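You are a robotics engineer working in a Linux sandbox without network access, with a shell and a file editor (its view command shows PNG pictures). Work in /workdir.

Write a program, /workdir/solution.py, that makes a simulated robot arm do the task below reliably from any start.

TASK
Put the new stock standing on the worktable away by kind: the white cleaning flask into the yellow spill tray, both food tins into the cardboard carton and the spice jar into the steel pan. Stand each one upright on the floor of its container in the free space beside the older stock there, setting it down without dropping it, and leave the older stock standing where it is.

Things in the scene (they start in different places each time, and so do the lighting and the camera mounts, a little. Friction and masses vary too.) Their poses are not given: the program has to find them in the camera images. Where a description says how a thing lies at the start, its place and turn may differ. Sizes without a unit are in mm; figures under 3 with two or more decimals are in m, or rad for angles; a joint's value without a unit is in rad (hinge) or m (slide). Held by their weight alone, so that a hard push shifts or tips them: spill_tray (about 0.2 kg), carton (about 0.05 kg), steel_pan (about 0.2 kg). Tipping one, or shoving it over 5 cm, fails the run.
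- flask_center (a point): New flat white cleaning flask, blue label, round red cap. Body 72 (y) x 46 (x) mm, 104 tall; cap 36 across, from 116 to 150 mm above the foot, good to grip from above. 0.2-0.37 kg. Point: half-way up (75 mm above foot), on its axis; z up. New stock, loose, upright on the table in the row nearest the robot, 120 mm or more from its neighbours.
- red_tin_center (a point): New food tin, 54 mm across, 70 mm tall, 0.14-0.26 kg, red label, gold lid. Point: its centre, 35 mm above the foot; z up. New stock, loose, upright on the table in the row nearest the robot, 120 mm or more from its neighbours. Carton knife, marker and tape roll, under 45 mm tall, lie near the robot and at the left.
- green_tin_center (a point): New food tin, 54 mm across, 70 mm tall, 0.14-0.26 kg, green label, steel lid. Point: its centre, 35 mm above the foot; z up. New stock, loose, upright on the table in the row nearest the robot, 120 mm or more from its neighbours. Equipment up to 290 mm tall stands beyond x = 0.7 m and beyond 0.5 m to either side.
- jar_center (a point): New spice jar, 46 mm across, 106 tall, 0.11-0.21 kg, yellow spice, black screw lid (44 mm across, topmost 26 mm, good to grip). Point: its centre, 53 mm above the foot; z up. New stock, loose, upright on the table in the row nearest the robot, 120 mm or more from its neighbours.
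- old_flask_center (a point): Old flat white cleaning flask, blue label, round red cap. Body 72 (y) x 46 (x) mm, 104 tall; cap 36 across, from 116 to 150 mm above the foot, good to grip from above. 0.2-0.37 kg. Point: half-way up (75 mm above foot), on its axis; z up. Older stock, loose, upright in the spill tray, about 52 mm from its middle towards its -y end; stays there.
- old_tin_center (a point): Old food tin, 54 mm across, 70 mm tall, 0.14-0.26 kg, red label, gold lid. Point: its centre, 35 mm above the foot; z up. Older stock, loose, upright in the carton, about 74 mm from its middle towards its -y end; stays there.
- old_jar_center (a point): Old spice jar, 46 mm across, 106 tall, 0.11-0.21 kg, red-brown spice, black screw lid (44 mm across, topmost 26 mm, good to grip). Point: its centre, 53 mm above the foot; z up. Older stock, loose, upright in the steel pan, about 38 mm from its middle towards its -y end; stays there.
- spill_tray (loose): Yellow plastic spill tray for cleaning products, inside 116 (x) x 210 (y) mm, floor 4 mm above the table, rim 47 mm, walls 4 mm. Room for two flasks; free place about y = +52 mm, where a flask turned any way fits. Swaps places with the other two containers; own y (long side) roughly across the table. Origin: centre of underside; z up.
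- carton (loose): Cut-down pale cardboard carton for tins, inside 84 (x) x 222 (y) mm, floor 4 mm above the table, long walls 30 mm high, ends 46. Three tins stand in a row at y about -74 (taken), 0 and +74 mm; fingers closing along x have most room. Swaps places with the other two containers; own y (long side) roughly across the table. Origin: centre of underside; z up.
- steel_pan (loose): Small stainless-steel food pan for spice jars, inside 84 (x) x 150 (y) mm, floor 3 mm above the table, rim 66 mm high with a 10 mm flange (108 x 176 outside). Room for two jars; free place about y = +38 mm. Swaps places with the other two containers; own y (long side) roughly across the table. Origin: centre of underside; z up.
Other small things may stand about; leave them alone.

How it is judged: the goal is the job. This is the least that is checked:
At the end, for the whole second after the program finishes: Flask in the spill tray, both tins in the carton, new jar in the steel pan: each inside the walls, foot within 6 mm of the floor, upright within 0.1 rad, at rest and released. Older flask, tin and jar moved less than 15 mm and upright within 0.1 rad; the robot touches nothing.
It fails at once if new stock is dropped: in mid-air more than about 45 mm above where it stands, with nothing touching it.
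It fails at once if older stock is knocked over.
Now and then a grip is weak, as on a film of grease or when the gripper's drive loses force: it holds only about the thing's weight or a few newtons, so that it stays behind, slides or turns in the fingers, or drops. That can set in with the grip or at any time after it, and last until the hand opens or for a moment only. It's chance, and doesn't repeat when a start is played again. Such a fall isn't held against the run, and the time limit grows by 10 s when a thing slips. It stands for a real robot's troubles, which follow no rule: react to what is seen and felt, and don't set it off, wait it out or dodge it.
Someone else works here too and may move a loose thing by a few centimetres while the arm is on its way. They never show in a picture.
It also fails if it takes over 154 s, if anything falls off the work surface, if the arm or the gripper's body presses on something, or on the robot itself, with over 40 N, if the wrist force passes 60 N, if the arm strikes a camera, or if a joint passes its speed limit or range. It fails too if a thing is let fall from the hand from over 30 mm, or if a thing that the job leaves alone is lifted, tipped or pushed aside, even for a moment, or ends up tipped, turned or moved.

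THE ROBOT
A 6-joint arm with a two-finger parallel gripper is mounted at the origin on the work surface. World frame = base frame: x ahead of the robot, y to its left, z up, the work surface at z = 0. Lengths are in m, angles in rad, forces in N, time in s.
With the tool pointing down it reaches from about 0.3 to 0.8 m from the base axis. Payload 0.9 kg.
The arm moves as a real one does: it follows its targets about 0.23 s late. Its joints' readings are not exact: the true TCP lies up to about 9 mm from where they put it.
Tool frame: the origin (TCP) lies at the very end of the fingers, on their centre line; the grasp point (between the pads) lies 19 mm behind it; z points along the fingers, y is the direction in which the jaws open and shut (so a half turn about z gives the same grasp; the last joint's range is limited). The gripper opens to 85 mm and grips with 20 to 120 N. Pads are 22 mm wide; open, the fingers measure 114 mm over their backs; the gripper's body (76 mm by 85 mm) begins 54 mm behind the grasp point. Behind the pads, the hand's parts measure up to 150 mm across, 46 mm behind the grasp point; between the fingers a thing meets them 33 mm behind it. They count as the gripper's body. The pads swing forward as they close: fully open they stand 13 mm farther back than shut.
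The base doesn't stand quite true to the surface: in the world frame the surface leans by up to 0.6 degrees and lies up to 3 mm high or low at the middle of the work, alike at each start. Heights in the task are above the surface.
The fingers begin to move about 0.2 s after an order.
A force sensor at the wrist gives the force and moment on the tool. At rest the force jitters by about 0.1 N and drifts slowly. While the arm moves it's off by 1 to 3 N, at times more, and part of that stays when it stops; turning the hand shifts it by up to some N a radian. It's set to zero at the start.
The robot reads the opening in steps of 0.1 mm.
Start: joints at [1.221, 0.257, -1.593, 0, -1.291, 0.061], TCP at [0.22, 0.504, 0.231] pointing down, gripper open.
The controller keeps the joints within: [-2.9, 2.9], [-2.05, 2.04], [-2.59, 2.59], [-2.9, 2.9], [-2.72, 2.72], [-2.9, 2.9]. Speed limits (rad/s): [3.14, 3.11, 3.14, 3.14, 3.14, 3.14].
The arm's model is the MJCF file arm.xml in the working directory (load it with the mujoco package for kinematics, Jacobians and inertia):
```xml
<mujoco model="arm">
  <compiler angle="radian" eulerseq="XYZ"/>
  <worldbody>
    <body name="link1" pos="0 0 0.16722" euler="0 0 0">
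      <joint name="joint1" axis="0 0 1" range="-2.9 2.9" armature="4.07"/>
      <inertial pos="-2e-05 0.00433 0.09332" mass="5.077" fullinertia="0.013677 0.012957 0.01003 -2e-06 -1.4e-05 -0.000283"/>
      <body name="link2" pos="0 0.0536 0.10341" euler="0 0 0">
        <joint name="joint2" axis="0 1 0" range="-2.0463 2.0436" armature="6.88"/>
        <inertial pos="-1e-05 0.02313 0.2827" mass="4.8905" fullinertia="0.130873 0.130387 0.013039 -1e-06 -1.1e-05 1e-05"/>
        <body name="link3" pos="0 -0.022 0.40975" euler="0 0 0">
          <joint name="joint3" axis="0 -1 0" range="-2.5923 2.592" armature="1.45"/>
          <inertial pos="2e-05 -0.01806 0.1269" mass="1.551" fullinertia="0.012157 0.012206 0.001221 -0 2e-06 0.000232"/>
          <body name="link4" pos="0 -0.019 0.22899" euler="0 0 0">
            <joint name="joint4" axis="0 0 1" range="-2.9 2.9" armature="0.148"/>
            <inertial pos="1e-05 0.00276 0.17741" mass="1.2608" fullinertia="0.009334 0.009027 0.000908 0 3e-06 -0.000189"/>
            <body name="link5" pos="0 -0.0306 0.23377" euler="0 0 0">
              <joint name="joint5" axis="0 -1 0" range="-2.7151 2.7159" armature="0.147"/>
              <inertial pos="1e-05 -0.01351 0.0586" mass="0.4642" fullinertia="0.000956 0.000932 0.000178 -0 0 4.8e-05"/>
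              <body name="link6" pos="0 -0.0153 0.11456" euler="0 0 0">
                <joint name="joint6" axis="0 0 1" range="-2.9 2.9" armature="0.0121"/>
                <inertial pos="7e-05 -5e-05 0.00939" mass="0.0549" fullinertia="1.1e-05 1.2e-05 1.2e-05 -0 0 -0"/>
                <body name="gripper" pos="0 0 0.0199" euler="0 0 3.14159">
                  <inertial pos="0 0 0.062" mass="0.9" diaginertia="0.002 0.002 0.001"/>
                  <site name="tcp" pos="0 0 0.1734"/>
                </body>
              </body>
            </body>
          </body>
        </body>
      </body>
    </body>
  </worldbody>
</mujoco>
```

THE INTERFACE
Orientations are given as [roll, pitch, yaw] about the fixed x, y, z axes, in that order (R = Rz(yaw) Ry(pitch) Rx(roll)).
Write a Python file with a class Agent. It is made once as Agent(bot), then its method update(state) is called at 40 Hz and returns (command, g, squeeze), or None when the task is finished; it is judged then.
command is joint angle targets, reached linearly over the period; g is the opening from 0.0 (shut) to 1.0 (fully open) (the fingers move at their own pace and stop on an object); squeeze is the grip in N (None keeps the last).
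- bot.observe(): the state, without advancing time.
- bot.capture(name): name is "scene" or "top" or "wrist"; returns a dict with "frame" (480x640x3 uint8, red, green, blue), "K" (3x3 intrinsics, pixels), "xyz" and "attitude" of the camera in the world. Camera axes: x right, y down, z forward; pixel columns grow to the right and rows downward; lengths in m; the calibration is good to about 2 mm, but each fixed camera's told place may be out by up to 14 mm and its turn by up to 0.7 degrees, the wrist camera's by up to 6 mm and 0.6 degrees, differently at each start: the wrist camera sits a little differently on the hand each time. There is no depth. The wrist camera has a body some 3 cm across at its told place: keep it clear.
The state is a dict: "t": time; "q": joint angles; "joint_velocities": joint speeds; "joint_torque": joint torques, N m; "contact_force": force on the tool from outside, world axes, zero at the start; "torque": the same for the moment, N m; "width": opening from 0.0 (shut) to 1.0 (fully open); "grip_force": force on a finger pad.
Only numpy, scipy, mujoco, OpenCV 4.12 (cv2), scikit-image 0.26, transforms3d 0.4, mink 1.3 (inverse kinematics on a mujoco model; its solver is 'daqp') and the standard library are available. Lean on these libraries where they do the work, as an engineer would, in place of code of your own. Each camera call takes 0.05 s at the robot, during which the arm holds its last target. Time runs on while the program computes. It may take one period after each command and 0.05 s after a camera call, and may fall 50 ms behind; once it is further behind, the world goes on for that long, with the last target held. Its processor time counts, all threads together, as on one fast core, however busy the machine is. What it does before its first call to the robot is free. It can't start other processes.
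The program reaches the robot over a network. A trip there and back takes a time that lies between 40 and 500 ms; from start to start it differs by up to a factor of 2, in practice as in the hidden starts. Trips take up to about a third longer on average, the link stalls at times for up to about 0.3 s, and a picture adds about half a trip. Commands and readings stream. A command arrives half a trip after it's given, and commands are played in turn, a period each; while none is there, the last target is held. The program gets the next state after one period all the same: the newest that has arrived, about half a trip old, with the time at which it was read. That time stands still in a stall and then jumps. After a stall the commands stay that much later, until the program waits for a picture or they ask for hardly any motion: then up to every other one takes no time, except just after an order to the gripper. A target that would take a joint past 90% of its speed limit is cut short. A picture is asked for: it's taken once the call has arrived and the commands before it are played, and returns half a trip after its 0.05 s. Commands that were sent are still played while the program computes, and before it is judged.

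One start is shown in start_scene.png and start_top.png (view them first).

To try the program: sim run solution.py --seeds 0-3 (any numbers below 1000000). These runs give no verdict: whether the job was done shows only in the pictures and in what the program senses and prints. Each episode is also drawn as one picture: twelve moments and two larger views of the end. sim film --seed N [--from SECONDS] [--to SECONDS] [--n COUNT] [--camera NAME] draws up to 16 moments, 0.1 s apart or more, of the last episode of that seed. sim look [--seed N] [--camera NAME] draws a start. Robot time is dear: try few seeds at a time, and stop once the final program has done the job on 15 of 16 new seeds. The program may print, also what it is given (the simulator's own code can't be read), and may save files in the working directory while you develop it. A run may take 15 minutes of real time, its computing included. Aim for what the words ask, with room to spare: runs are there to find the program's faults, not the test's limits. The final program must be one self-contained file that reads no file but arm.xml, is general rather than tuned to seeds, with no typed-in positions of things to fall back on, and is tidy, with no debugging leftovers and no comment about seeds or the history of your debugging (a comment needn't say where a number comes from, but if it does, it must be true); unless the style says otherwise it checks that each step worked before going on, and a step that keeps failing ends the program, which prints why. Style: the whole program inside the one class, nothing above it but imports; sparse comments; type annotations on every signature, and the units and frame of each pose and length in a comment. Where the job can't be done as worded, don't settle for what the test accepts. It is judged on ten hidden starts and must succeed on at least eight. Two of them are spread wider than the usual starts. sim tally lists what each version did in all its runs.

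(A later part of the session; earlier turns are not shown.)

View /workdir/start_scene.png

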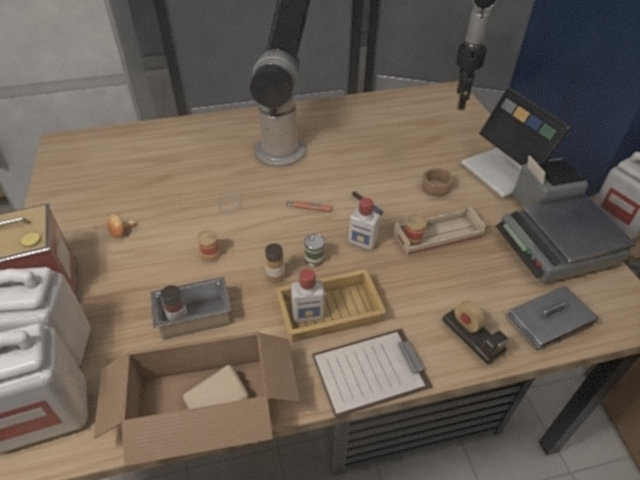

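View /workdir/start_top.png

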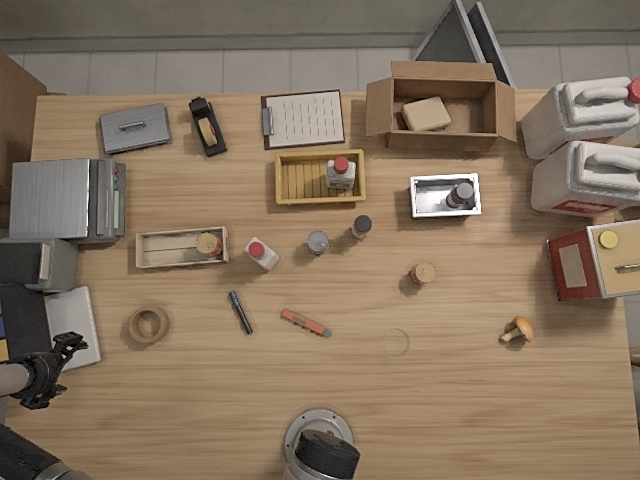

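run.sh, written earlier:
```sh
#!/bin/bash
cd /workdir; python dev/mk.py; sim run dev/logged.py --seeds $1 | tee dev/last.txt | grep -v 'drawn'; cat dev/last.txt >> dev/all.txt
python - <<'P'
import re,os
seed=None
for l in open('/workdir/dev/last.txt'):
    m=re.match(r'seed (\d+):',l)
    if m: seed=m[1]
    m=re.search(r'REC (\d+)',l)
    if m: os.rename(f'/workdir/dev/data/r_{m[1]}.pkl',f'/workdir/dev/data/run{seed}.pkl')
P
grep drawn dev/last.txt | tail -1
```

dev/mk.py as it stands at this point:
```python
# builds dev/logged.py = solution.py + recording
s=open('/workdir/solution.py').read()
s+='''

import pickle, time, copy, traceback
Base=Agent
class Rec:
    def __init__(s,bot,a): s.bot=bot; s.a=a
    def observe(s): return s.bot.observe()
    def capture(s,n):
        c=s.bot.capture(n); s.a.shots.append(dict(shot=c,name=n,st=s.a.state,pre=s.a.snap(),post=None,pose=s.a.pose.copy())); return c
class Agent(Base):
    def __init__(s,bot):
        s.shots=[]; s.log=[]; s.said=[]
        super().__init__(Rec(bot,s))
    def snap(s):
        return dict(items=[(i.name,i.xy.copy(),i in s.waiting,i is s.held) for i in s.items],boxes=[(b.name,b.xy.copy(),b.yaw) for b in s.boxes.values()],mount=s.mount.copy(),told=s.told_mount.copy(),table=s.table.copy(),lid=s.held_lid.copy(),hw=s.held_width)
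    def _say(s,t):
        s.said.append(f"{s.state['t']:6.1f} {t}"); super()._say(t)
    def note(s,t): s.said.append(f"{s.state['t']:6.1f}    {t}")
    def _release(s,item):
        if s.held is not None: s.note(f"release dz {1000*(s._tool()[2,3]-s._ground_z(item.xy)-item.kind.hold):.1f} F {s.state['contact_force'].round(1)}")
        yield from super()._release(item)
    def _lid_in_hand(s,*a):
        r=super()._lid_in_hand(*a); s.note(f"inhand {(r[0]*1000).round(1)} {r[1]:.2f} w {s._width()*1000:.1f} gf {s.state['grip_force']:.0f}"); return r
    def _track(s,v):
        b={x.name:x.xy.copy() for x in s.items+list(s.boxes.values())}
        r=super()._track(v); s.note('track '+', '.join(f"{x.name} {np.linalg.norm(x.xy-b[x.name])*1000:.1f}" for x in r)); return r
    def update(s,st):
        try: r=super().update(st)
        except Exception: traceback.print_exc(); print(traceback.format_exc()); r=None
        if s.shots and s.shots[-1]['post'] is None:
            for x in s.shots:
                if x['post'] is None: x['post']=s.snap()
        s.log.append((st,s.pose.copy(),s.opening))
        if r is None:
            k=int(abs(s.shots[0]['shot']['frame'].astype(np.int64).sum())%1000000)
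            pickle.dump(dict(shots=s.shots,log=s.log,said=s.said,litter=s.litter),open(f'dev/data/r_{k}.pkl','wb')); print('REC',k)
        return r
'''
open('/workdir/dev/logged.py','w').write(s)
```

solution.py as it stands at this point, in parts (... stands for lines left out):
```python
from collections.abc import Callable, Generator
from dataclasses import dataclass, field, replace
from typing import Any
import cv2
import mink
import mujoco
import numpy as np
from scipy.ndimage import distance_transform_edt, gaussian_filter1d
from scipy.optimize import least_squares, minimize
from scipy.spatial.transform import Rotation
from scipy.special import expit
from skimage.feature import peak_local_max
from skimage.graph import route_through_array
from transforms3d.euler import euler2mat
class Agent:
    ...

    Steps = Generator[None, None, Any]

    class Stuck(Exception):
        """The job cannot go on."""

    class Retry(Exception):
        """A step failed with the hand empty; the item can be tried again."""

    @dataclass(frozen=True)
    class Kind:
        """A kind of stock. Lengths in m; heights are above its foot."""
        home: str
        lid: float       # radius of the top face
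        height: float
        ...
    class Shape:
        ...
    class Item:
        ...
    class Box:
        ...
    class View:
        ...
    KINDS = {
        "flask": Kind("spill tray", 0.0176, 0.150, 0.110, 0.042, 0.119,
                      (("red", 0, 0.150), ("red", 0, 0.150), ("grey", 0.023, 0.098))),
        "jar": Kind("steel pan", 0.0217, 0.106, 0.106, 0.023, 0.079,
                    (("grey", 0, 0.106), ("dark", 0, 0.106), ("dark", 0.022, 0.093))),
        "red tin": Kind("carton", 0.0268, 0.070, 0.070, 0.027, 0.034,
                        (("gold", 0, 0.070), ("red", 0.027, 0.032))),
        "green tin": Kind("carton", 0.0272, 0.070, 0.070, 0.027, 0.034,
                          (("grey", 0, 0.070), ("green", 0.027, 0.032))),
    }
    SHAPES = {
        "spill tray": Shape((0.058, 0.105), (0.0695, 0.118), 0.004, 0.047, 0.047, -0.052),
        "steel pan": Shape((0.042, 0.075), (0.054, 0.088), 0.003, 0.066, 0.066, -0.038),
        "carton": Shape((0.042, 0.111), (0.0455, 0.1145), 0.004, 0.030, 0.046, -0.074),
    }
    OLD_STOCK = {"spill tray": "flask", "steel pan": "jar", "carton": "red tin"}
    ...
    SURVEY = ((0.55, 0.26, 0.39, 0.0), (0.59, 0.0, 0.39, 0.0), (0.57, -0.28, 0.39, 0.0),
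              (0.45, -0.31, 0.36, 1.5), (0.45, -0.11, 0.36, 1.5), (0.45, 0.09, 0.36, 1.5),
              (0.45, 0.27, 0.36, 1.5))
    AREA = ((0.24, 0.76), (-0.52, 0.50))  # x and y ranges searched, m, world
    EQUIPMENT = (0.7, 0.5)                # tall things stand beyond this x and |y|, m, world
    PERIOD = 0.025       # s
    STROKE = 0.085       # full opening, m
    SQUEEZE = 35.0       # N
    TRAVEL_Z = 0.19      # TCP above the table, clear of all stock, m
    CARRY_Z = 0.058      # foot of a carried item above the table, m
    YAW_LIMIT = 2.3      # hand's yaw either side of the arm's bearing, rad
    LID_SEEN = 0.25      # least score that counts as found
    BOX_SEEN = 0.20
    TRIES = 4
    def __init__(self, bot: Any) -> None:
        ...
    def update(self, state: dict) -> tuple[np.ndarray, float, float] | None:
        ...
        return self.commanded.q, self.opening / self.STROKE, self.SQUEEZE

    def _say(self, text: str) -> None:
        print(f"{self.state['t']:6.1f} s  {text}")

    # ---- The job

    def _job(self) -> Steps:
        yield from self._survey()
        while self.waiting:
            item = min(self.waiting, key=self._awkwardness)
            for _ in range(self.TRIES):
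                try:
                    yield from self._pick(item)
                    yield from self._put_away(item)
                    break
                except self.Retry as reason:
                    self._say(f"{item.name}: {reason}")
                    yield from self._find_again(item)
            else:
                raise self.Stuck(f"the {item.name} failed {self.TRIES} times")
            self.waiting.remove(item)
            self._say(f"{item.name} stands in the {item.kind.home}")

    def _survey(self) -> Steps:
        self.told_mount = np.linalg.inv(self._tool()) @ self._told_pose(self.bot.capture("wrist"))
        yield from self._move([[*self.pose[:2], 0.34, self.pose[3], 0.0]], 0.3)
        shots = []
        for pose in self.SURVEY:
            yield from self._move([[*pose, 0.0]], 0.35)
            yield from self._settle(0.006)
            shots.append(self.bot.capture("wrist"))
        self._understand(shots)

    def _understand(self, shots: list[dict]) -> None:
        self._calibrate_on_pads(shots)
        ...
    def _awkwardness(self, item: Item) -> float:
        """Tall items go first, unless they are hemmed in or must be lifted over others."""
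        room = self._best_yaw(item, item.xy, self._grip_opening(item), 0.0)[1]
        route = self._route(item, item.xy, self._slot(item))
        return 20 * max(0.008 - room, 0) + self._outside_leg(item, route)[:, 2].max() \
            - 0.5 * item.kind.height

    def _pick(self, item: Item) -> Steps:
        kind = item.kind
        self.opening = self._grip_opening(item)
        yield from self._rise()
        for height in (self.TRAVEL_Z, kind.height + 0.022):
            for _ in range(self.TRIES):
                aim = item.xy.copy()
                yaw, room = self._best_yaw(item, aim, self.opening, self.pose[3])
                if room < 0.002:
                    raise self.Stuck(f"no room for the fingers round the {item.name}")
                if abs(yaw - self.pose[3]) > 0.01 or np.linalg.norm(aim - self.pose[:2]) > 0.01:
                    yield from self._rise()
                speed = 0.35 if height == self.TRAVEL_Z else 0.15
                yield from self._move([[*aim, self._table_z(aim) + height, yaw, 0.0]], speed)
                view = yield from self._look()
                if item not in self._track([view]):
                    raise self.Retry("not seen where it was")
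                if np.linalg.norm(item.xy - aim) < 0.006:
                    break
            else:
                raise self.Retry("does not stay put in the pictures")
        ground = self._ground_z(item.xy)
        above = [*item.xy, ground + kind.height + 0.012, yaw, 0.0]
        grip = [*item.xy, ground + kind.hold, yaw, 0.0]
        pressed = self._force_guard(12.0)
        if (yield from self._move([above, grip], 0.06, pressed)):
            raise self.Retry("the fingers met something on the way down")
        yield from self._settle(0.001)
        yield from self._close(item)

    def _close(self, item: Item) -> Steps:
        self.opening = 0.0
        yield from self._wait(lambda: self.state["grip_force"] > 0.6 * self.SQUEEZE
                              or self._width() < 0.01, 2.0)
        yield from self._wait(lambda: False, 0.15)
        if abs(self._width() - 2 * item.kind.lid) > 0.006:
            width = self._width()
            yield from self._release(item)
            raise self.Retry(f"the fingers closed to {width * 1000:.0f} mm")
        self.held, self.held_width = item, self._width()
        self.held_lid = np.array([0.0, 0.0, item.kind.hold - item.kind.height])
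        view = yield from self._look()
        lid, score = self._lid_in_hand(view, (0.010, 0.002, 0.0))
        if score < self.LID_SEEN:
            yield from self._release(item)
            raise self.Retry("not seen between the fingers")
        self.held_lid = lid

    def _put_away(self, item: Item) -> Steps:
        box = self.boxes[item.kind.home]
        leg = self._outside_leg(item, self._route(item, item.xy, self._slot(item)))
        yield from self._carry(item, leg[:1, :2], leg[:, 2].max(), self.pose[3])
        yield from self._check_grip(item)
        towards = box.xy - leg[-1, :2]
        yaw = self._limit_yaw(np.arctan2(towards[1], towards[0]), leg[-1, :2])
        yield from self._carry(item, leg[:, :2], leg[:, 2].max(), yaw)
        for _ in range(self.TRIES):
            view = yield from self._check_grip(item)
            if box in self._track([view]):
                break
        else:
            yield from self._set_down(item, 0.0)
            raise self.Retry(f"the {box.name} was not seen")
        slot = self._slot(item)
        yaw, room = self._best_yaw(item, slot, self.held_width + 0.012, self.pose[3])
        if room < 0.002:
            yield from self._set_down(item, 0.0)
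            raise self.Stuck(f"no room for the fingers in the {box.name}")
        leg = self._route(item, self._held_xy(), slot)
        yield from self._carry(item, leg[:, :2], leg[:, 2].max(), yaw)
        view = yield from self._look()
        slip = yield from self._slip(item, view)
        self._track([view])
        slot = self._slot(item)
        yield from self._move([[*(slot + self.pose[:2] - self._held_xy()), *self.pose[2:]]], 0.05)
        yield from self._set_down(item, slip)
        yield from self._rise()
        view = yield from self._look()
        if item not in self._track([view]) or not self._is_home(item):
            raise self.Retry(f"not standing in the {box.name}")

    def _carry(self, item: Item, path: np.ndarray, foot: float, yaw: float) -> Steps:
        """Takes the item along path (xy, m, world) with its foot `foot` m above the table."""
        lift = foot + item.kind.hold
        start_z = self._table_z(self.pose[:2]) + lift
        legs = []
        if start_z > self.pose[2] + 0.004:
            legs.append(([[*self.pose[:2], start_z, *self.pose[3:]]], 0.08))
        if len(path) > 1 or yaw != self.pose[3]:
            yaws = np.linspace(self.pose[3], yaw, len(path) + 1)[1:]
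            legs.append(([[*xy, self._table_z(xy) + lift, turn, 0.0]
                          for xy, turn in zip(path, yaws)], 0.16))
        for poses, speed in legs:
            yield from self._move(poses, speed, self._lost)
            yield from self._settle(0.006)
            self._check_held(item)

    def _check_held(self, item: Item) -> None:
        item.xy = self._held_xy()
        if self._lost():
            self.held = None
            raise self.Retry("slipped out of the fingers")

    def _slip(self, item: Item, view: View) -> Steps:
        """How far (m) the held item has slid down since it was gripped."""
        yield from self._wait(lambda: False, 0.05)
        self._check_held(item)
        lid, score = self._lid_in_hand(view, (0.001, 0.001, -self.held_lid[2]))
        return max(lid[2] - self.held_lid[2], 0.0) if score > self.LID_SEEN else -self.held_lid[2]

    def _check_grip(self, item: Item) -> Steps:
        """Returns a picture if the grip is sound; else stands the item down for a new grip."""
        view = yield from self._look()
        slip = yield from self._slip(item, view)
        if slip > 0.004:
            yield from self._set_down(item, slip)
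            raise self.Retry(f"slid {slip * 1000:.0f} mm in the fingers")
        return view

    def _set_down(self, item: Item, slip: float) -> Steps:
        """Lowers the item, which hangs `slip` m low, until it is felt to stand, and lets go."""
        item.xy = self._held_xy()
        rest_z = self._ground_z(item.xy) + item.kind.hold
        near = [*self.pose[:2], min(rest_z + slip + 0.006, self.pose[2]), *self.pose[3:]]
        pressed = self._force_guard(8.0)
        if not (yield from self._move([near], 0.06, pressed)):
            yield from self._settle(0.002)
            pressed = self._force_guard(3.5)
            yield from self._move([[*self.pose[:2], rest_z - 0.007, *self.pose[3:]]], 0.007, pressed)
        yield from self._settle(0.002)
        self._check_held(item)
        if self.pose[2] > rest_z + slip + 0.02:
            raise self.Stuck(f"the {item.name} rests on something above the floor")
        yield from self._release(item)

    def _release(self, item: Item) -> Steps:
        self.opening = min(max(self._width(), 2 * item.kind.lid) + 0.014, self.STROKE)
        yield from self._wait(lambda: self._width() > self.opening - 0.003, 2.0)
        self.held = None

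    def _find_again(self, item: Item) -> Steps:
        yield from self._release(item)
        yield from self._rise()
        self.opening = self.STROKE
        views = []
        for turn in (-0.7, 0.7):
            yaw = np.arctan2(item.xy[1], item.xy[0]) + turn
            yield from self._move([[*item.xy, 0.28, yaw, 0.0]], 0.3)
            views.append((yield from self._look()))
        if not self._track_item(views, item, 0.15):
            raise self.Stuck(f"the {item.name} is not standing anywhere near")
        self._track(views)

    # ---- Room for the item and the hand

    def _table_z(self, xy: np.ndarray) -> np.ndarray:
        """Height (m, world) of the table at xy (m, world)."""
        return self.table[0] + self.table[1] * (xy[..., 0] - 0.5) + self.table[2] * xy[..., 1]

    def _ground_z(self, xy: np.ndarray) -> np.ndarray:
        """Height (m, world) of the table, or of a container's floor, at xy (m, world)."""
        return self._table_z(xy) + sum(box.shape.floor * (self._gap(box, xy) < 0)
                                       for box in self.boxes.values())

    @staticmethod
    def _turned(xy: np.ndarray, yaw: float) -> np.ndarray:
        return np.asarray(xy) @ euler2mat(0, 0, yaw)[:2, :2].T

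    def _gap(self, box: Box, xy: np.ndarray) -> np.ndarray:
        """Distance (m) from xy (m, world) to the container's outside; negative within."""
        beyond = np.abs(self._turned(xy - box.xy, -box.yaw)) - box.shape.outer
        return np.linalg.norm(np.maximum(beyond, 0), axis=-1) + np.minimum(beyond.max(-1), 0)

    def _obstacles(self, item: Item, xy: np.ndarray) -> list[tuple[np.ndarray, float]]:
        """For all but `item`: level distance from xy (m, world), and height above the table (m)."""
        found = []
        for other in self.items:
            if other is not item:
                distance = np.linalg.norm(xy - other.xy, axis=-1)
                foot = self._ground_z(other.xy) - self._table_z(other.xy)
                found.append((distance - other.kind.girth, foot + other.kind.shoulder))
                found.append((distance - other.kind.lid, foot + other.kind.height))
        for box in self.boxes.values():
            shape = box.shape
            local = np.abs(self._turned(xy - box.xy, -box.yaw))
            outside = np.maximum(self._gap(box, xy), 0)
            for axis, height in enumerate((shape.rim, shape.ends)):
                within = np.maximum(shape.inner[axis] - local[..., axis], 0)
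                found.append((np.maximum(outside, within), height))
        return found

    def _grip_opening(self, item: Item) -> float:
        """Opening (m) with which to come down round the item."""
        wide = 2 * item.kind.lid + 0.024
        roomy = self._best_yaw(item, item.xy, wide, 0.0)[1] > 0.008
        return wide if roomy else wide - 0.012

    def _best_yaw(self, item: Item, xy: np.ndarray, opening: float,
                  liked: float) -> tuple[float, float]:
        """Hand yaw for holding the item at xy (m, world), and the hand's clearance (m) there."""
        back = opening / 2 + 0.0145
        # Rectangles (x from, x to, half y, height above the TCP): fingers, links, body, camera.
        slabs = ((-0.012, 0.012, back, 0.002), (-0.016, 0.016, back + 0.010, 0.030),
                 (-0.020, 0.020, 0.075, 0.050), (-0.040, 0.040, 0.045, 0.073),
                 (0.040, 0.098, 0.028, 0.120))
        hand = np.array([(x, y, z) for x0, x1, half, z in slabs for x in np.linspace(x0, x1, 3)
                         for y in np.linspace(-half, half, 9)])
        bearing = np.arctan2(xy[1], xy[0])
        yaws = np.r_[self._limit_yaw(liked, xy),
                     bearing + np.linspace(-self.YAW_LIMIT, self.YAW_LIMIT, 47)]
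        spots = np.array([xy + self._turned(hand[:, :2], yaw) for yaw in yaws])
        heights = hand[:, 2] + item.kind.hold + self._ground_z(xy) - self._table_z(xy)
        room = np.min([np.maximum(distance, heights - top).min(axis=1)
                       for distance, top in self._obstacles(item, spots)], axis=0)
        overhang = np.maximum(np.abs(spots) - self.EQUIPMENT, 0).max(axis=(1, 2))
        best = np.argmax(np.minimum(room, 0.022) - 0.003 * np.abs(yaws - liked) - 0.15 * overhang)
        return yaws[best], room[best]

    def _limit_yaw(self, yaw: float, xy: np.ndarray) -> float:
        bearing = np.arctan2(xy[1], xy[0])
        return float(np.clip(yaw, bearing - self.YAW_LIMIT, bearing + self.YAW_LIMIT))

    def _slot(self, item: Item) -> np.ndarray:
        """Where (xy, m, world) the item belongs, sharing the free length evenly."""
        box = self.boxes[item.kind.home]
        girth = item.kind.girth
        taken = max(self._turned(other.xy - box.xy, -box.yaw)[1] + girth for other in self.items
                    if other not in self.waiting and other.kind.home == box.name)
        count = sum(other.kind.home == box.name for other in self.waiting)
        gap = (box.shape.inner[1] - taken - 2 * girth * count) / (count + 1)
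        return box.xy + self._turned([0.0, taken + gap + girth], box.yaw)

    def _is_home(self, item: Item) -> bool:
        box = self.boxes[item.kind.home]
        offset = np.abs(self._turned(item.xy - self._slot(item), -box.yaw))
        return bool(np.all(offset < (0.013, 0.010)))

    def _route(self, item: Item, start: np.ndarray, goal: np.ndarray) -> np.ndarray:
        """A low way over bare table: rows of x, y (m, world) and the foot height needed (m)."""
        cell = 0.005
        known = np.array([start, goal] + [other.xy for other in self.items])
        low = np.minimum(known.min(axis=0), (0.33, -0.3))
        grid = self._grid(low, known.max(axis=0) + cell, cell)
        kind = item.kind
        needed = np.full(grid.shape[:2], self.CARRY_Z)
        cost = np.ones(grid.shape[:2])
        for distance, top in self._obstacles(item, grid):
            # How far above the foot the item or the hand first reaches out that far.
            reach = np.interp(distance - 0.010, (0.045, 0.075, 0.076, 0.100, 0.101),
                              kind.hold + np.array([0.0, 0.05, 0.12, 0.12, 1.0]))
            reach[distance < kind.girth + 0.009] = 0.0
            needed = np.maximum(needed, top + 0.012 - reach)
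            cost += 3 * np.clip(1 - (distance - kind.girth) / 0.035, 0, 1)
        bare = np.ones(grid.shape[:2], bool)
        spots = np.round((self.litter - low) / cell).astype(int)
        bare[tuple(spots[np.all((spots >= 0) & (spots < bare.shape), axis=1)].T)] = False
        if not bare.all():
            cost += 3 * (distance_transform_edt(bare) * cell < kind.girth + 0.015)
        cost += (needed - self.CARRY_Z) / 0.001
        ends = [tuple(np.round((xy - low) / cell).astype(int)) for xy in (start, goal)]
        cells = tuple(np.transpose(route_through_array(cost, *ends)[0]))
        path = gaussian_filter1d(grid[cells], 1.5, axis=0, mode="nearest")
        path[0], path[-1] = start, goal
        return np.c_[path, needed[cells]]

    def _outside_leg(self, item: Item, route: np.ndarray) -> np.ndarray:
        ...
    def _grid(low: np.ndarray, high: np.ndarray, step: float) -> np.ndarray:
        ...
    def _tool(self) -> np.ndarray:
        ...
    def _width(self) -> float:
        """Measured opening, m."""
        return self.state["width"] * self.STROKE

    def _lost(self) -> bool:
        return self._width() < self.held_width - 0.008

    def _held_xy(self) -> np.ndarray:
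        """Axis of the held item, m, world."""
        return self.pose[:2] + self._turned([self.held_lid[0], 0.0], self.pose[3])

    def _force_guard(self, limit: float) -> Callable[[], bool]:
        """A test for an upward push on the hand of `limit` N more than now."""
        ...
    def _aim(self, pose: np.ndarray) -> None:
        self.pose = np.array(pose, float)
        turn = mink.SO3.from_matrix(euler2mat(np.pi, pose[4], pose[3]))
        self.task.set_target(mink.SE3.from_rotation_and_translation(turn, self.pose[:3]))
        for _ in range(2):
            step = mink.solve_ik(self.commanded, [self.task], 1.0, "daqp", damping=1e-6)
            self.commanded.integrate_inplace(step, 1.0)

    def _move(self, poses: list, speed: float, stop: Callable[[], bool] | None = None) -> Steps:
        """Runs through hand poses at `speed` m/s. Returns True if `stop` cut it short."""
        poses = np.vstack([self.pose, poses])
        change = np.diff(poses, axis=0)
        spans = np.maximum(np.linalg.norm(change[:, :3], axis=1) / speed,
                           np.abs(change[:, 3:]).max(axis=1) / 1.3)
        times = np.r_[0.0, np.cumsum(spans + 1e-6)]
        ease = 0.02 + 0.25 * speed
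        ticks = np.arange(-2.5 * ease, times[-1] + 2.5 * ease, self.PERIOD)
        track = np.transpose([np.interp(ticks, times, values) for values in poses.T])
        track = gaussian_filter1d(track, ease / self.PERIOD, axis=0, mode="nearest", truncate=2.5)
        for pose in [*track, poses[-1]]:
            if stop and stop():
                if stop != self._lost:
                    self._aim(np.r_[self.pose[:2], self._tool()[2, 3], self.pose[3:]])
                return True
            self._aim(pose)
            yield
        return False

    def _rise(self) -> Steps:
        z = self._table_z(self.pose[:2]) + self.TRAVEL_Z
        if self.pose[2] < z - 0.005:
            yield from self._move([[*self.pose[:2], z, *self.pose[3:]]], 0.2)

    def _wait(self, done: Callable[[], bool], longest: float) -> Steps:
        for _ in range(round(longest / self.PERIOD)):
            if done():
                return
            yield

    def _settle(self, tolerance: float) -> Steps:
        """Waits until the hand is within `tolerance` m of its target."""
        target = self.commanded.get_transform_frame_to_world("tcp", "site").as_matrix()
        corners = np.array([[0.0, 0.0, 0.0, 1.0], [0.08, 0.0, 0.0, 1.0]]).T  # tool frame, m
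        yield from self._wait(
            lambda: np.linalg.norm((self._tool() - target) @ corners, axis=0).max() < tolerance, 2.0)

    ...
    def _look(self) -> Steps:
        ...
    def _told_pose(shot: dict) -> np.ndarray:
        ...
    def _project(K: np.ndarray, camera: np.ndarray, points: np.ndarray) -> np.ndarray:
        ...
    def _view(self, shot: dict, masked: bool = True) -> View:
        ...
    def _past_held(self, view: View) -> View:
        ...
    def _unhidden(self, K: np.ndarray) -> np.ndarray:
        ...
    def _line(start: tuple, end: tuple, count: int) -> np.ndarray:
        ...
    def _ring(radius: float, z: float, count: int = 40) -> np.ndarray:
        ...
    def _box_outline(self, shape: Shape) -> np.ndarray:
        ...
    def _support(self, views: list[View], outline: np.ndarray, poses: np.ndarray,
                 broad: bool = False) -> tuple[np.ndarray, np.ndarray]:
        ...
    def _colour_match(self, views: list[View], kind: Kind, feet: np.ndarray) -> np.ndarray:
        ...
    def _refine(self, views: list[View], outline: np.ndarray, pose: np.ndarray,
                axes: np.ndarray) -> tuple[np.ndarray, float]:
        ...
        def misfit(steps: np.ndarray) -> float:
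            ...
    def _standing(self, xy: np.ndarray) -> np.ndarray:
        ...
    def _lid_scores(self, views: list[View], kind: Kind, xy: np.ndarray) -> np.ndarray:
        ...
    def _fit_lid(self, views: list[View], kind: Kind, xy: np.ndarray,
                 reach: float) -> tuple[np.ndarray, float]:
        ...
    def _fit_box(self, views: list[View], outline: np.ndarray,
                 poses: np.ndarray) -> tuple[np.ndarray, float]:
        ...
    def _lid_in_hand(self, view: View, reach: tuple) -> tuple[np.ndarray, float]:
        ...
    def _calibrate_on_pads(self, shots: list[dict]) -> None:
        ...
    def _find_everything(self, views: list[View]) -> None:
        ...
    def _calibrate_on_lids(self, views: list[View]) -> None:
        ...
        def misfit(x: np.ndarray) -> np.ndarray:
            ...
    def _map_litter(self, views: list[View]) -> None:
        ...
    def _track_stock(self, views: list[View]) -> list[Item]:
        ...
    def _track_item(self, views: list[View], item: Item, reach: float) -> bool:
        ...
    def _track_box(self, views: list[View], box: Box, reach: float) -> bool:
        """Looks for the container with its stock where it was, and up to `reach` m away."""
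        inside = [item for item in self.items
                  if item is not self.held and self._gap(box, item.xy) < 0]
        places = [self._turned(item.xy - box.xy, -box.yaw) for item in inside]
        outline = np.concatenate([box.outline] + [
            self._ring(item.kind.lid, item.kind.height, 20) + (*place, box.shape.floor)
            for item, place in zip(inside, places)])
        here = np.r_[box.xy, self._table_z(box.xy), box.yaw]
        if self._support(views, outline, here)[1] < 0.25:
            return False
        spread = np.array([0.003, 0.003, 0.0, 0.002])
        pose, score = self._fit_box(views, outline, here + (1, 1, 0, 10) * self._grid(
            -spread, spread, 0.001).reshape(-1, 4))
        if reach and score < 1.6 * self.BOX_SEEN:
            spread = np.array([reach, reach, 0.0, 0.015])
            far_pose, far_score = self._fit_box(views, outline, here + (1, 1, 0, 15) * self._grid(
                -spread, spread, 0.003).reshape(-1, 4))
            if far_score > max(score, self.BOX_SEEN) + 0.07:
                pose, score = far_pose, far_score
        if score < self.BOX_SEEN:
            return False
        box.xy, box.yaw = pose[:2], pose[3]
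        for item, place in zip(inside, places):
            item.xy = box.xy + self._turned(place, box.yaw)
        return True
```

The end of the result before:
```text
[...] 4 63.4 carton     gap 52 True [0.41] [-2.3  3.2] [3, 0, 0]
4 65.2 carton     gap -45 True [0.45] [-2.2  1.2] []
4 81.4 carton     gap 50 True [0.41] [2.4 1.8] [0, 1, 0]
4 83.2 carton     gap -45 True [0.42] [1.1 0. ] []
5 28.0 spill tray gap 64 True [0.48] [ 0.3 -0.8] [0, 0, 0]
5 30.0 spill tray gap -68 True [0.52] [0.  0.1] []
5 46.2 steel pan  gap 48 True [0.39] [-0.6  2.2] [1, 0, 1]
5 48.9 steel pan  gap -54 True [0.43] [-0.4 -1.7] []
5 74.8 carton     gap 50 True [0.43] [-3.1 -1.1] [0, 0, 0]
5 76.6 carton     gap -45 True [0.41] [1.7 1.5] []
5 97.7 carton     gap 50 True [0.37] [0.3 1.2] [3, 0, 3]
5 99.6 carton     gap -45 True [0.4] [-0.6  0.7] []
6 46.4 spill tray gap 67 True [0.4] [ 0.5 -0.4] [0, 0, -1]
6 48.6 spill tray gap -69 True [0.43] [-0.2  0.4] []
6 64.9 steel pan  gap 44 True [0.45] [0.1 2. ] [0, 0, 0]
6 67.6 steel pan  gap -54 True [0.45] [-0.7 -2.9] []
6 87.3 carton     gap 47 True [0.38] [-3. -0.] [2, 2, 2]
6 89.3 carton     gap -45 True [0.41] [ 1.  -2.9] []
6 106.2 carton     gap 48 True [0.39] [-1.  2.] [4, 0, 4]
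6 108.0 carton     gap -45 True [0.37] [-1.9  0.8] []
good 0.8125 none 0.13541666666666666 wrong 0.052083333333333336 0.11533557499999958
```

```bash
cd /workdir; python - <<'E'
s=open('solution.py').read()
def rep(a,b):
    global s
    assert s.count(a)==1,(s.count(a),a); s=s.replace(a,b)
i=s.index("    def _job(self)"); j=s.index("    def _survey(self)")
s=s[:i]+'''    def _job(self) -> Steps:
        yield from self._survey()
        while self.waiting:
            item = min(self.waiting, key=self._awkwardness)
            yield from self._put_away(item)
            self.waiting.remove(item)
            self._say(f"the {item.name} stands in the {item.kind.home}")

    def _put_away(self, item: Item) -> Steps:
        for _ in range(self.TRIES):
            try:
                yield from self._pick(item)
                yield from self._bring(item)
                yield from self._place(item)
                return
            except self.Retry as reason:
                self._say(f"{item.name}: {reason}")
                if isinstance(reason, self.Lost):
                    yield from self._find_again(item)
                    if self._is_home(item):
                        return
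        raise self.Stuck(f"the {item.name} failed {self.TRIES} times")

'''+s[j:]
rep('''        """A step failed with the hand empty; the item can be tried again."""
''','''        """A step failed and the hand is empty; the item can be tried again."""

    class Lost(Retry):
        """The same, but the item has to be looked for first."""
''')
i=s.index("    def _pick(self"); j=s.index("    # ---- Room for")
s=s[:i]+'''    def _pick(self, item: Item) -> Steps:
        kind = item.kind
        low = kind.height + 0.022
        self.opening = self._grip_opening(item)
        if np.linalg.norm(item.xy - self.pose[:2]) > 0.01 and self.TRAVEL_Z > low + 0.03:
            yield from self._hover(item, self.TRAVEL_Z)
        yield from self._hover(item, low)
        ground = self._ground_z(item.xy)
        descent = [[*item.xy, ground + height, *self.pose[3:]]
                   for height in (kind.height + 0.012, kind.hold)]
        if (yield from self._move(descent, 0.07, self._force_guard(12.0))):
            self._hold_height()
            raise self.Lost("the fingers met something on the way down")
        yield from self._settle(0.002)
        yield from self._close(item)
        self.held_lid = np.array([0.0, 0.0, kind.hold - kind.height])
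        lid, score = self._lid_in_hand((yield from self._look()), (0.010, 0.002, 0.0))
        if score < self.LID_SEEN:
            yield from self._release(item)
            raise self.Lost("not seen between the fingers")
        self.held_lid = lid

    def _hover(self, item: Item, height: float) -> Steps:
        """Brings the TCP over the item, `height` m above the table, and looks until it agrees."""
        for _ in range(self.TRIES):
            aim = item.xy.copy()
            yaw, room = self._best_yaw(item, aim, self.opening, self.pose[3])
            if room < 0.002:
                raise self.Stuck(f"no room for the fingers round the {item.name}")
            if abs(yaw - self.pose[3]) > 0.01 or np.linalg.norm(aim - self.pose[:2]) > 0.01:
                yield from self._rise()
                yield from self._move([[*aim, self._table_z(aim) + self.TRAVEL_Z, yaw, 0.0]], 0.35)
                if height < self.TRAVEL_Z - 0.03:
                    yield from self._settle(0.01)
            yield from self._move([[*aim, self._table_z(aim) + height, yaw, 0.0]], 0.15)
            if item not in self._track_stock([(yield from self._look())]):
                raise self.Lost("not seen where it was")
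            if np.linalg.norm(item.xy - aim) < 0.006:
                return
        raise self.Lost("does not stay put in the pictures")

    def _close(self, item: Item) -> Steps:
        self.opening = 0.0
        yield from self._wait(lambda: self.state["grip_force"] > 0.8 * self.SQUEEZE
                              or self._width() < 0.01, 1.6)
        width = self._width()
        if abs(width - 2 * item.kind.lid) > 0.006:
            yield from self._release(item)
            raise self.Lost(f"the fingers closed to {width * 1000:.0f} mm")
        self.held, self.held_width = item, width

    def _bring(self, item: Item) -> Steps:
        """Carries the item up to its container, and checks where that stands."""
        box = self.boxes[item.kind.home]
        if self._weak():
            yield from self._release(item)
            raise self.Retry("the grip is weak")
        leg = self._outside_leg(item, self._route(item, item.xy, self._slot(item)))
        foot = leg[:, 2].max()
        yield from self._lift(item, foot)
        view = yield from self._check_grip(item)
        yaw = self._viewing_yaw(view, box, leg[-1, :2])
        yield from self._carry(item, leg[:, :2], foot, yaw)
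        for extra in (0.0, 0.06):
            yield from self._lift(item, foot + extra)
            view = yield from self._check_grip(item)
            if self._track_box([view], box, 0.054):
                self._track_stock([view])
                return
        yield from self._set_down(item, 0.0)
        yield from self._look_round(box.xy)
        raise self.Retry(f"the {box.name} was not seen")

    def _place(self, item: Item) -> Steps:
        box = self.boxes[item.kind.home]
        slot = self._slot(item)
        yaw, room = self._best_yaw(item, slot, self.held_width + 0.014, self._along(box))
        if room < 0.002:
            yield from self._set_down(item, 0.0)
            raise self.Stuck(f"no room for the fingers in the {box.name}")
        leg = self._route(item, self._held_xy(), slot)
        yield from self._lift(item, leg[:, 2].max())
        yield from self._carry(item, leg[:, :2], leg[:, 2].max(), yaw)
        view = yield from self._look()
        slip = self._slip(item, view)
        before = box.xy.copy()
        self._track_box([self._past_held(view)], box, 0.054)
        if np.linalg.norm(box.xy - before) > 0.008:
            leg = self._route(item, self._held_xy(), self._slot(item))
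            yield from self._lift(item, leg[:, 2].max() + slip)
        over = self._slot(item) + self.pose[:2] - self._held_xy()
        yield from self._move([[*over, *self.pose[2:]]], 0.05)
        yield from self._settle(0.004)
        yield from self._set_down(item, slip)
        yield from self._rise()
        if item not in self._track_stock([(yield from self._look())]) or not self._is_home(item):
            raise self.Lost(f"not standing in the {box.name}")

    def _lift(self, item: Item, foot: float) -> Steps:
        """Raises the held item until its foot is `foot` m above the table."""
        z = self._table_z(self.pose[:2]) + foot + item.kind.hold
        if z > self.pose[2] + 0.004:
            yield from self._move_held(item, [[*self.pose[:2], z, *self.pose[3:]]], 0.09)

    def _carry(self, item: Item, path: np.ndarray, foot: float, yaw: float) -> Steps:
        """Takes the item along path (xy, m, world) with its foot `foot` m above the table."""
        yaws = np.linspace(self.pose[3], yaw, len(path) + 1)[1:]
        yield from self._move_held(item, [[*xy, self._table_z(xy) + foot + item.kind.hold, turn, 0.0]
                                          for xy, turn in zip(path, yaws)], 0.16)

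    def _move_held(self, item: Item, poses: list, speed: float) -> Steps:
        """Moves with the item; if the grip weakens over bare table, stands it down there."""
        def trouble() -> bool:
            return self._lost() or (self._weak() and self._can_stand(item, self._held_xy()))

        stopped = yield from self._move(poses, speed, trouble)
        yield from self._settle(0.006, self._lost)
        self._check_held(item)
        if stopped:
            yield from self._set_down(item, self._slip(item, (yield from self._look())))
            raise self.Retry("the grip weakened")

    def _check_held(self, item: Item) -> None:
        item.xy = self._held_xy()
        if self._lost():
            item.xy, self.held = self._tool()[:2, 3], None
            raise self.Lost("slipped out of the fingers")

    def _slip(self, item: Item, view: View) -> float:
        """How far (m) the held item has slid down since it was gripped."""
        self._check_held(item)
        depth = -self.held_lid[2]
        lid, score = self._lid_in_hand(view, (0.001, 0.001, depth))
        return lid[2] + depth if score > self.LID_SEEN else depth

    def _check_grip(self, item: Item) -> Steps:
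        """Returns a picture if the grip is sound; else stands the item down for a new grip."""
        view = yield from self._look()
        slip = self._slip(item, view)
        if (slip > 0.0055 or self._weak()) and self._can_stand(item, item.xy):
            yield from self._set_down(item, slip)
            raise self.Retry(f"poor grip, slid {slip * 1000:.0f} mm")
        return self._past_held(view)

    def _set_down(self, item: Item, slip: float) -> Steps:
        """Lowers the item, which hangs `slip` m low, until it is felt to stand, and lets go."""
        item.xy = self._held_xy()
        rest_z = self._ground_z(item.xy) + item.kind.hold
        near = [*self.pose[:2], min(rest_z + slip + 0.006, self.pose[2]), *self.pose[3:]]
        struck = self._force_guard(7.0)
        if not (yield from self._move([near], 0.06, struck)):
            yield from self._settle(0.003, struck)
        if not struck():
            yield from self._move([[*self.pose[:2], rest_z - 0.009, *self.pose[3:]]], 0.008,
                                  self._force_guard(3.0))
        self._hold_height()
        self._check_held(item)
        if self.pose[2] > rest_z + item.kind.height - item.kind.hold:
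            raise self.Stuck(f"the {item.name} rests on something above the floor")
        yield from self._release(item)

    def _release(self, item: Item) -> Steps:
        self.opening = min(max(self._width(), 2 * item.kind.lid) + 0.014, self.STROKE)
        yield from self._wait(lambda: self._width() > self.opening - 0.005, 2.0)
        self.held = None

    def _look_round(self, xy: np.ndarray) -> Steps:
        """Takes two pictures from high over xy (m, world) and updates the containers."""
        yield from self._rise()
        self.opening = self.STROKE
        views = []
        for turn in (-0.6, 0.6):
            yield from self._move([[*xy, 0.27, np.arctan2(xy[1], xy[0]) + turn, 0.0]], 0.3)
            views.append((yield from self._look()))
        for box in self.boxes.values():
            if self._gap(box, xy) < 0.05:
                self._track_box(views, box, 0.054)
        return views

    def _find_again(self, item: Item) -> Steps:
        views = yield from self._look_round(item.xy)
        if not self._track_item(views, item, 0.15):
            raise self.Stuck(f"the {item.name} is not standing anywhere near")
        self._track_stock(views)

'''+s[j:]
rep("""        best = np.argmax(np.minimum(room, 0.022) - 0.003 * np.abs(yaws - liked) - 0.15 * overhang)
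        return yaws[best], room[best]
""","""        merit = np.minimum(room, 0.018) - 0.003 * np.abs(yaws - liked) - 0.1 * overhang
        merit[0] += 0.002
        return yaws[np.argmax(merit)], room[np.argmax(merit)]

    def _along(self, box: Box) -> float:
        \"\"\"The nearer hand yaw at which the fingers close across the container.\"\"\"
        return box.yaw + np.copysign(np.pi / 2, self.pose[3] - box.yaw)

    def _viewing_yaw(self, view: View, box: Box, xy: np.ndarray) -> float:
        \"\"\"Hand yaw from which most of the container shows, with the TCP moved to xy (m, world).\"\"\"
        yaws = np.arctan2(xy[1], xy[0]) + np.linspace(-2.0, 2.0, 21)
        here = np.r_[box.xy, self._table_z(box.xy), box.yaw]
        shown = []
        for yaw in yaws:
            tool = view.tool.copy()
            tool[:3, :3], tool[:2, 3] = euler2mat(np.pi, 0.0, yaw), xy
            shown.append(self._support([replace(view, tool=tool)], box.outline, here)[1][0])
        effort = np.abs(yaws - self.pose[3]) + np.abs(np.abs(yaws - box.yaw) - np.pi / 2)
        return yaws[np.argmax(gaussian_filter1d(shown, 1.0) - 0.05 * effort)]

    def _can_stand(self, item: Item, xy: np.ndarray) -> bool:
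        \"\"\"Whether the held item could be put down on the table at xy (m, world).\"\"\"
        clear = item.kind.girth + 0.008
        return bool(min(distance for distance, _ in self._obstacles(item, xy)) > clear
                    and all(self._gap(box, xy) > 0 for box in self.boxes.values())
                    and not np.any(np.linalg.norm(self.litter - xy, axis=1) < clear)
                    and self._room(item, xy, self.held_width + 0.014, [self.pose[3]])[0][0] > 0.004)
""")
i=s.index("    def _best_yaw(self"); j=s.index("        merit = np.minimum")
s=s[:i]+'''    def _room(self, item: Item, xy: np.ndarray, opening: float,
              yaws: list) -> tuple[np.ndarray, np.ndarray]:
        """Per yaw, for a hand holding the item at xy (m, world): its clearance, and how far it
        reaches in among the equipment (both m)."""
        back = opening / 2 + 0.0145
        # Rectangles (x from, x to, half y, height above the TCP): fingers, links, body, camera.
        slabs = ((-0.012, 0.012, back, 0.002), (-0.016, 0.016, back + 0.010, 0.030),
                 (-0.020, 0.020, 0.075, 0.050), (-0.040, 0.040, 0.045, 0.073),
                 (0.040, 0.098, 0.028, 0.120))
        hand = np.array([(x, y, z) for x0, x1, half, z in slabs for x in np.linspace(x0, x1, 3)
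                         for y in np.linspace(-half, half, 9)])
        spots = np.array([xy + self._turned(hand[:, :2], yaw) for yaw in yaws])
        heights = hand[:, 2] + item.kind.hold + self._ground_z(xy) - self._table_z(xy)
        room = np.min([np.maximum(distance, heights - top).min(axis=1)
                       for distance, top in self._obstacles(item, spots)], axis=0)
        return room, np.maximum(np.abs(spots) - self.EQUIPMENT, 0).max(axis=(1, 2))

    def _best_yaw(self, item: Item, xy: np.ndarray, opening: float,
                  liked: float) -> tuple[float, float]:
        """Hand yaw for holding the item at xy (m, world), and the hand's clearance (m) there."""
        yaws = np.arctan2(xy[1], xy[0]) + np.linspace(-self.YAW_LIMIT, self.YAW_LIMIT, 47)
        yaws = np.r_[np.clip(liked, yaws[0], yaws[-1]), yaws]
        room, overhang = self._room(item, xy, opening, yaws)
'''+s[j:]
i=s.index("    def _limit_yaw(self"); j=s.index("    def _slot(self")
s=s[:i]+s[j:]
i=s.index("    def _is_home(self"); j=s.index("    def _route(self")
s=s[:i]+'''    def _is_home(self, item: Item) -> bool:
        """Whether the item is within its container's walls, leaving room for any to follow."""
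        box = self.boxes[item.kind.home]
        place = self._turned(item.xy - box.xy, -box.yaw)
        last = sum(other.kind.home == box.name for other in self.waiting) == 1
        past_slot = self._turned(item.xy - self._slot(item), -box.yaw)[1]
        return bool(np.all(np.abs(place) + item.kind.lid < np.add(box.shape.inner, 0.002))
                    and (last or past_slot < 0.010))

'''+s[j:]
rep("""            if stop and stop():
                if stop != self._lost:
                    self._aim(np.r_[self.pose[:2], self._tool()[2, 3], self.pose[3:]])
                return True
""","""            if stop():
                return True
""")
rep("def _move(self, poses: list, speed: float, stop: Callable[[], bool] | None = None) -> Steps:","def _move(self, poses: list, speed: float, stop: Callable[[], bool] = lambda: False) -> Steps:")
rep("""        poses = np.vstack([self.pose, poses])
""","""        poses = np.vstack([self.pose, poses])
        if np.allclose(poses, self.pose, atol=1e-4):
            return False
""")
rep("""    def _rise(self)""","""    def _hold_height(self) -> None:
        \"\"\"Takes back the part of a descent that the arm has not yet made.\"\"\"
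        self._aim(np.r_[self.pose[:2], self._tool()[2, 3], self.pose[3:]])

    def _rise(self)""")
rep("def _settle(self, tolerance: float) -> Steps:","def _settle(self, tolerance: float, stop: Callable[[], bool] = lambda: False) -> Steps:")
rep("""        yield from self._wait(
            lambda: np.linalg.norm((self._tool() - target) @ corners, axis=0).max() < tolerance, 2.0)
""","""        yield from self._wait(lambda: stop() or np.linalg.norm(
            (self._tool() - target) @ corners, axis=0).max() < tolerance, 2.0)
""")
rep("""    def _held_xy(self)""","""    def _weak(self) -> bool:
        return self.state["grip_force"] < 0.7 * self.SQUEEZE

    def _held_xy(self)""")
rep("spread = np.array([0.003, 0.003, 0.0, 0.002])\n        pose, score = self._fit_box(views, outline, here + (1, 1, 0, 10) * self._grid(\n            -spread, spread, 0.001)","spread = np.array([0.006, 0.006, 0.0, 0.003])\n        pose, score = self._fit_box(views, outline, here + (1, 1, 0, 8) * self._grid(\n            -spread, spread, 0.0015)")
open('solution.py','w').write(s)
m=open('dev/mk.py').read()
m=m.replace("def _track(s,v):","def _track_box(s,v,b,r):\n        x=b.xy.copy(); o=super()._track_box(v,b,r); s.note(f'box {b.name} {o} {((b.xy-x)*1000).round(1)}'); return o\n    def _track_stock(s,v):").replace("super()._track(v)","super()._track_stock(v)")
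open('dev/mk.py','w').write(m)
E
dev/run.sh 1,7-13 2>&1 || true
```

```text
seed 1: ran (97.41 s, 2.37 s of it while the program computed)
  peaks (forces smoothed over 0.04 s; joint_speed as a share of its limit): {'wrist_N': 14.99, 'joint_speed': 0.44}
  printed:
      23.8 s  flask: the grip weakened
      37.7 s  the flask stands in the spill tray
      56.0 s  the jar stands in the steel pan
      75.2 s  the red tin stands in the carton
      95.7 s  the green tin stands in the carton
    REC 532073
seed 7: ran (93.56 s, 2.53 s of it while the program computed)
  peaks (forces smoothed over 0.04 s; joint_speed as a share of its limit): {'wrist_N': 18.6, 'joint_speed': 0.44}
  printed:
      34.0 s  the flask stands in the spill tray
      41.1 s  jar: the grip weakened
      59.5 s  the jar stands in the steel pan
      75.7 s  the red tin stands in the carton
      91.9 s  the green tin stands in the carton
    REC 271968
seed 8: ran (98.48 s, 2.24 s of it while the program computed)
  peaks (forces smoothed over 0.04 s; joint_speed as a share of its limit): {'wrist_N': 15.31, 'joint_speed': 0.44}; upsets: ['flask was moved 16 mm at 19.8 s']
  printed:
      35.9 s  the flask stands in the spill tray
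      54.2 s  the jar stands in the steel pan
      71.7 s  the red tin stands in the carton
      80.6 s  green tin: the grip weakened
      96.7 s  the green tin stands in the carton
    REC 433964
seed 9: ran (97.92 s, 2.33 s of it while the program computed)
  peaks (forces smoothed over 0.04 s; joint_speed as a share of its limit): {'wrist_N': 15.31, 'joint_speed': 0.44}; upsets: ['flask was moved 22 mm at 19.5 s']
  printed:
      35.9 s  the flask stands in the spill tray
      55.5 s  the jar stands in the steel pan
      76.7 s  the red tin stands in the carton
      96.1 s  the green tin stands in the carton
    REC 292638
seed 10: ran (91.39 s, 2.16 s of it while the program computed)
  peaks (forces smoothed over 0.04 s; joint_speed as a share of its limit): {'wrist_N': 16.71, 'joint_speed': 0.44}
  printed:
      34.0 s  the flask stands in the spill tray
      54.7 s  the jar stands in the steel pan
      72.7 s  the red tin stands in the carton
      89.6 s  the green tin stands in the carton
    REC 231684
seed 11: ran (98.41 s, 2.38 s of it while the program computed)
  peaks (forces smoothed over 0.04 s; joint_speed as a share of its limit): {'wrist_N': 19.19, 'joint_speed': 0.44}
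  printed:
      36.9 s  the flask stands in the spill tray
      56.0 s  the jar stands in the steel pan
      74.9 s  the red tin stands in the carton
      96.5 s  the green tin stands in the carton
    REC 819107
seed 12: ran (107.09 s, 2.26 s of it while the program computed)
  peaks (forces smoothed over 0.04 s; joint_speed as a share of its limit): {'wrist_N': 17.32, 'joint_speed': 0.44}
  printed:
      36.2 s  the flask stands in the spill tray
      58.0 s  the jar stands in the steel pan
      77.1 s  the red tin stands in the carton
      87.2 s  green tin: the grip weakened
     105.1 s  the green tin stands in the carton
    REC 221811
seed 13: ran (101.74 s, 2.38 s of it while the program computed)
  peaks (forces smoothed over 0.04 s; joint_speed as a share of its limit): {'wrist_N': 18.79, 'joint_speed': 0.43}; upsets: ['flask was moved 32 mm at 20.5 s']
  printed:
      38.1 s  the flask stands in the spill tray
      58.4 s  the jar stands in the steel pan
      80.0 s  the red tin stands in the carton
      99.9 s  the green tin stands in the carton
    REC 695552
8 run
seed 13 drawn, picture: /workdir/pics/film_22_13.png
```

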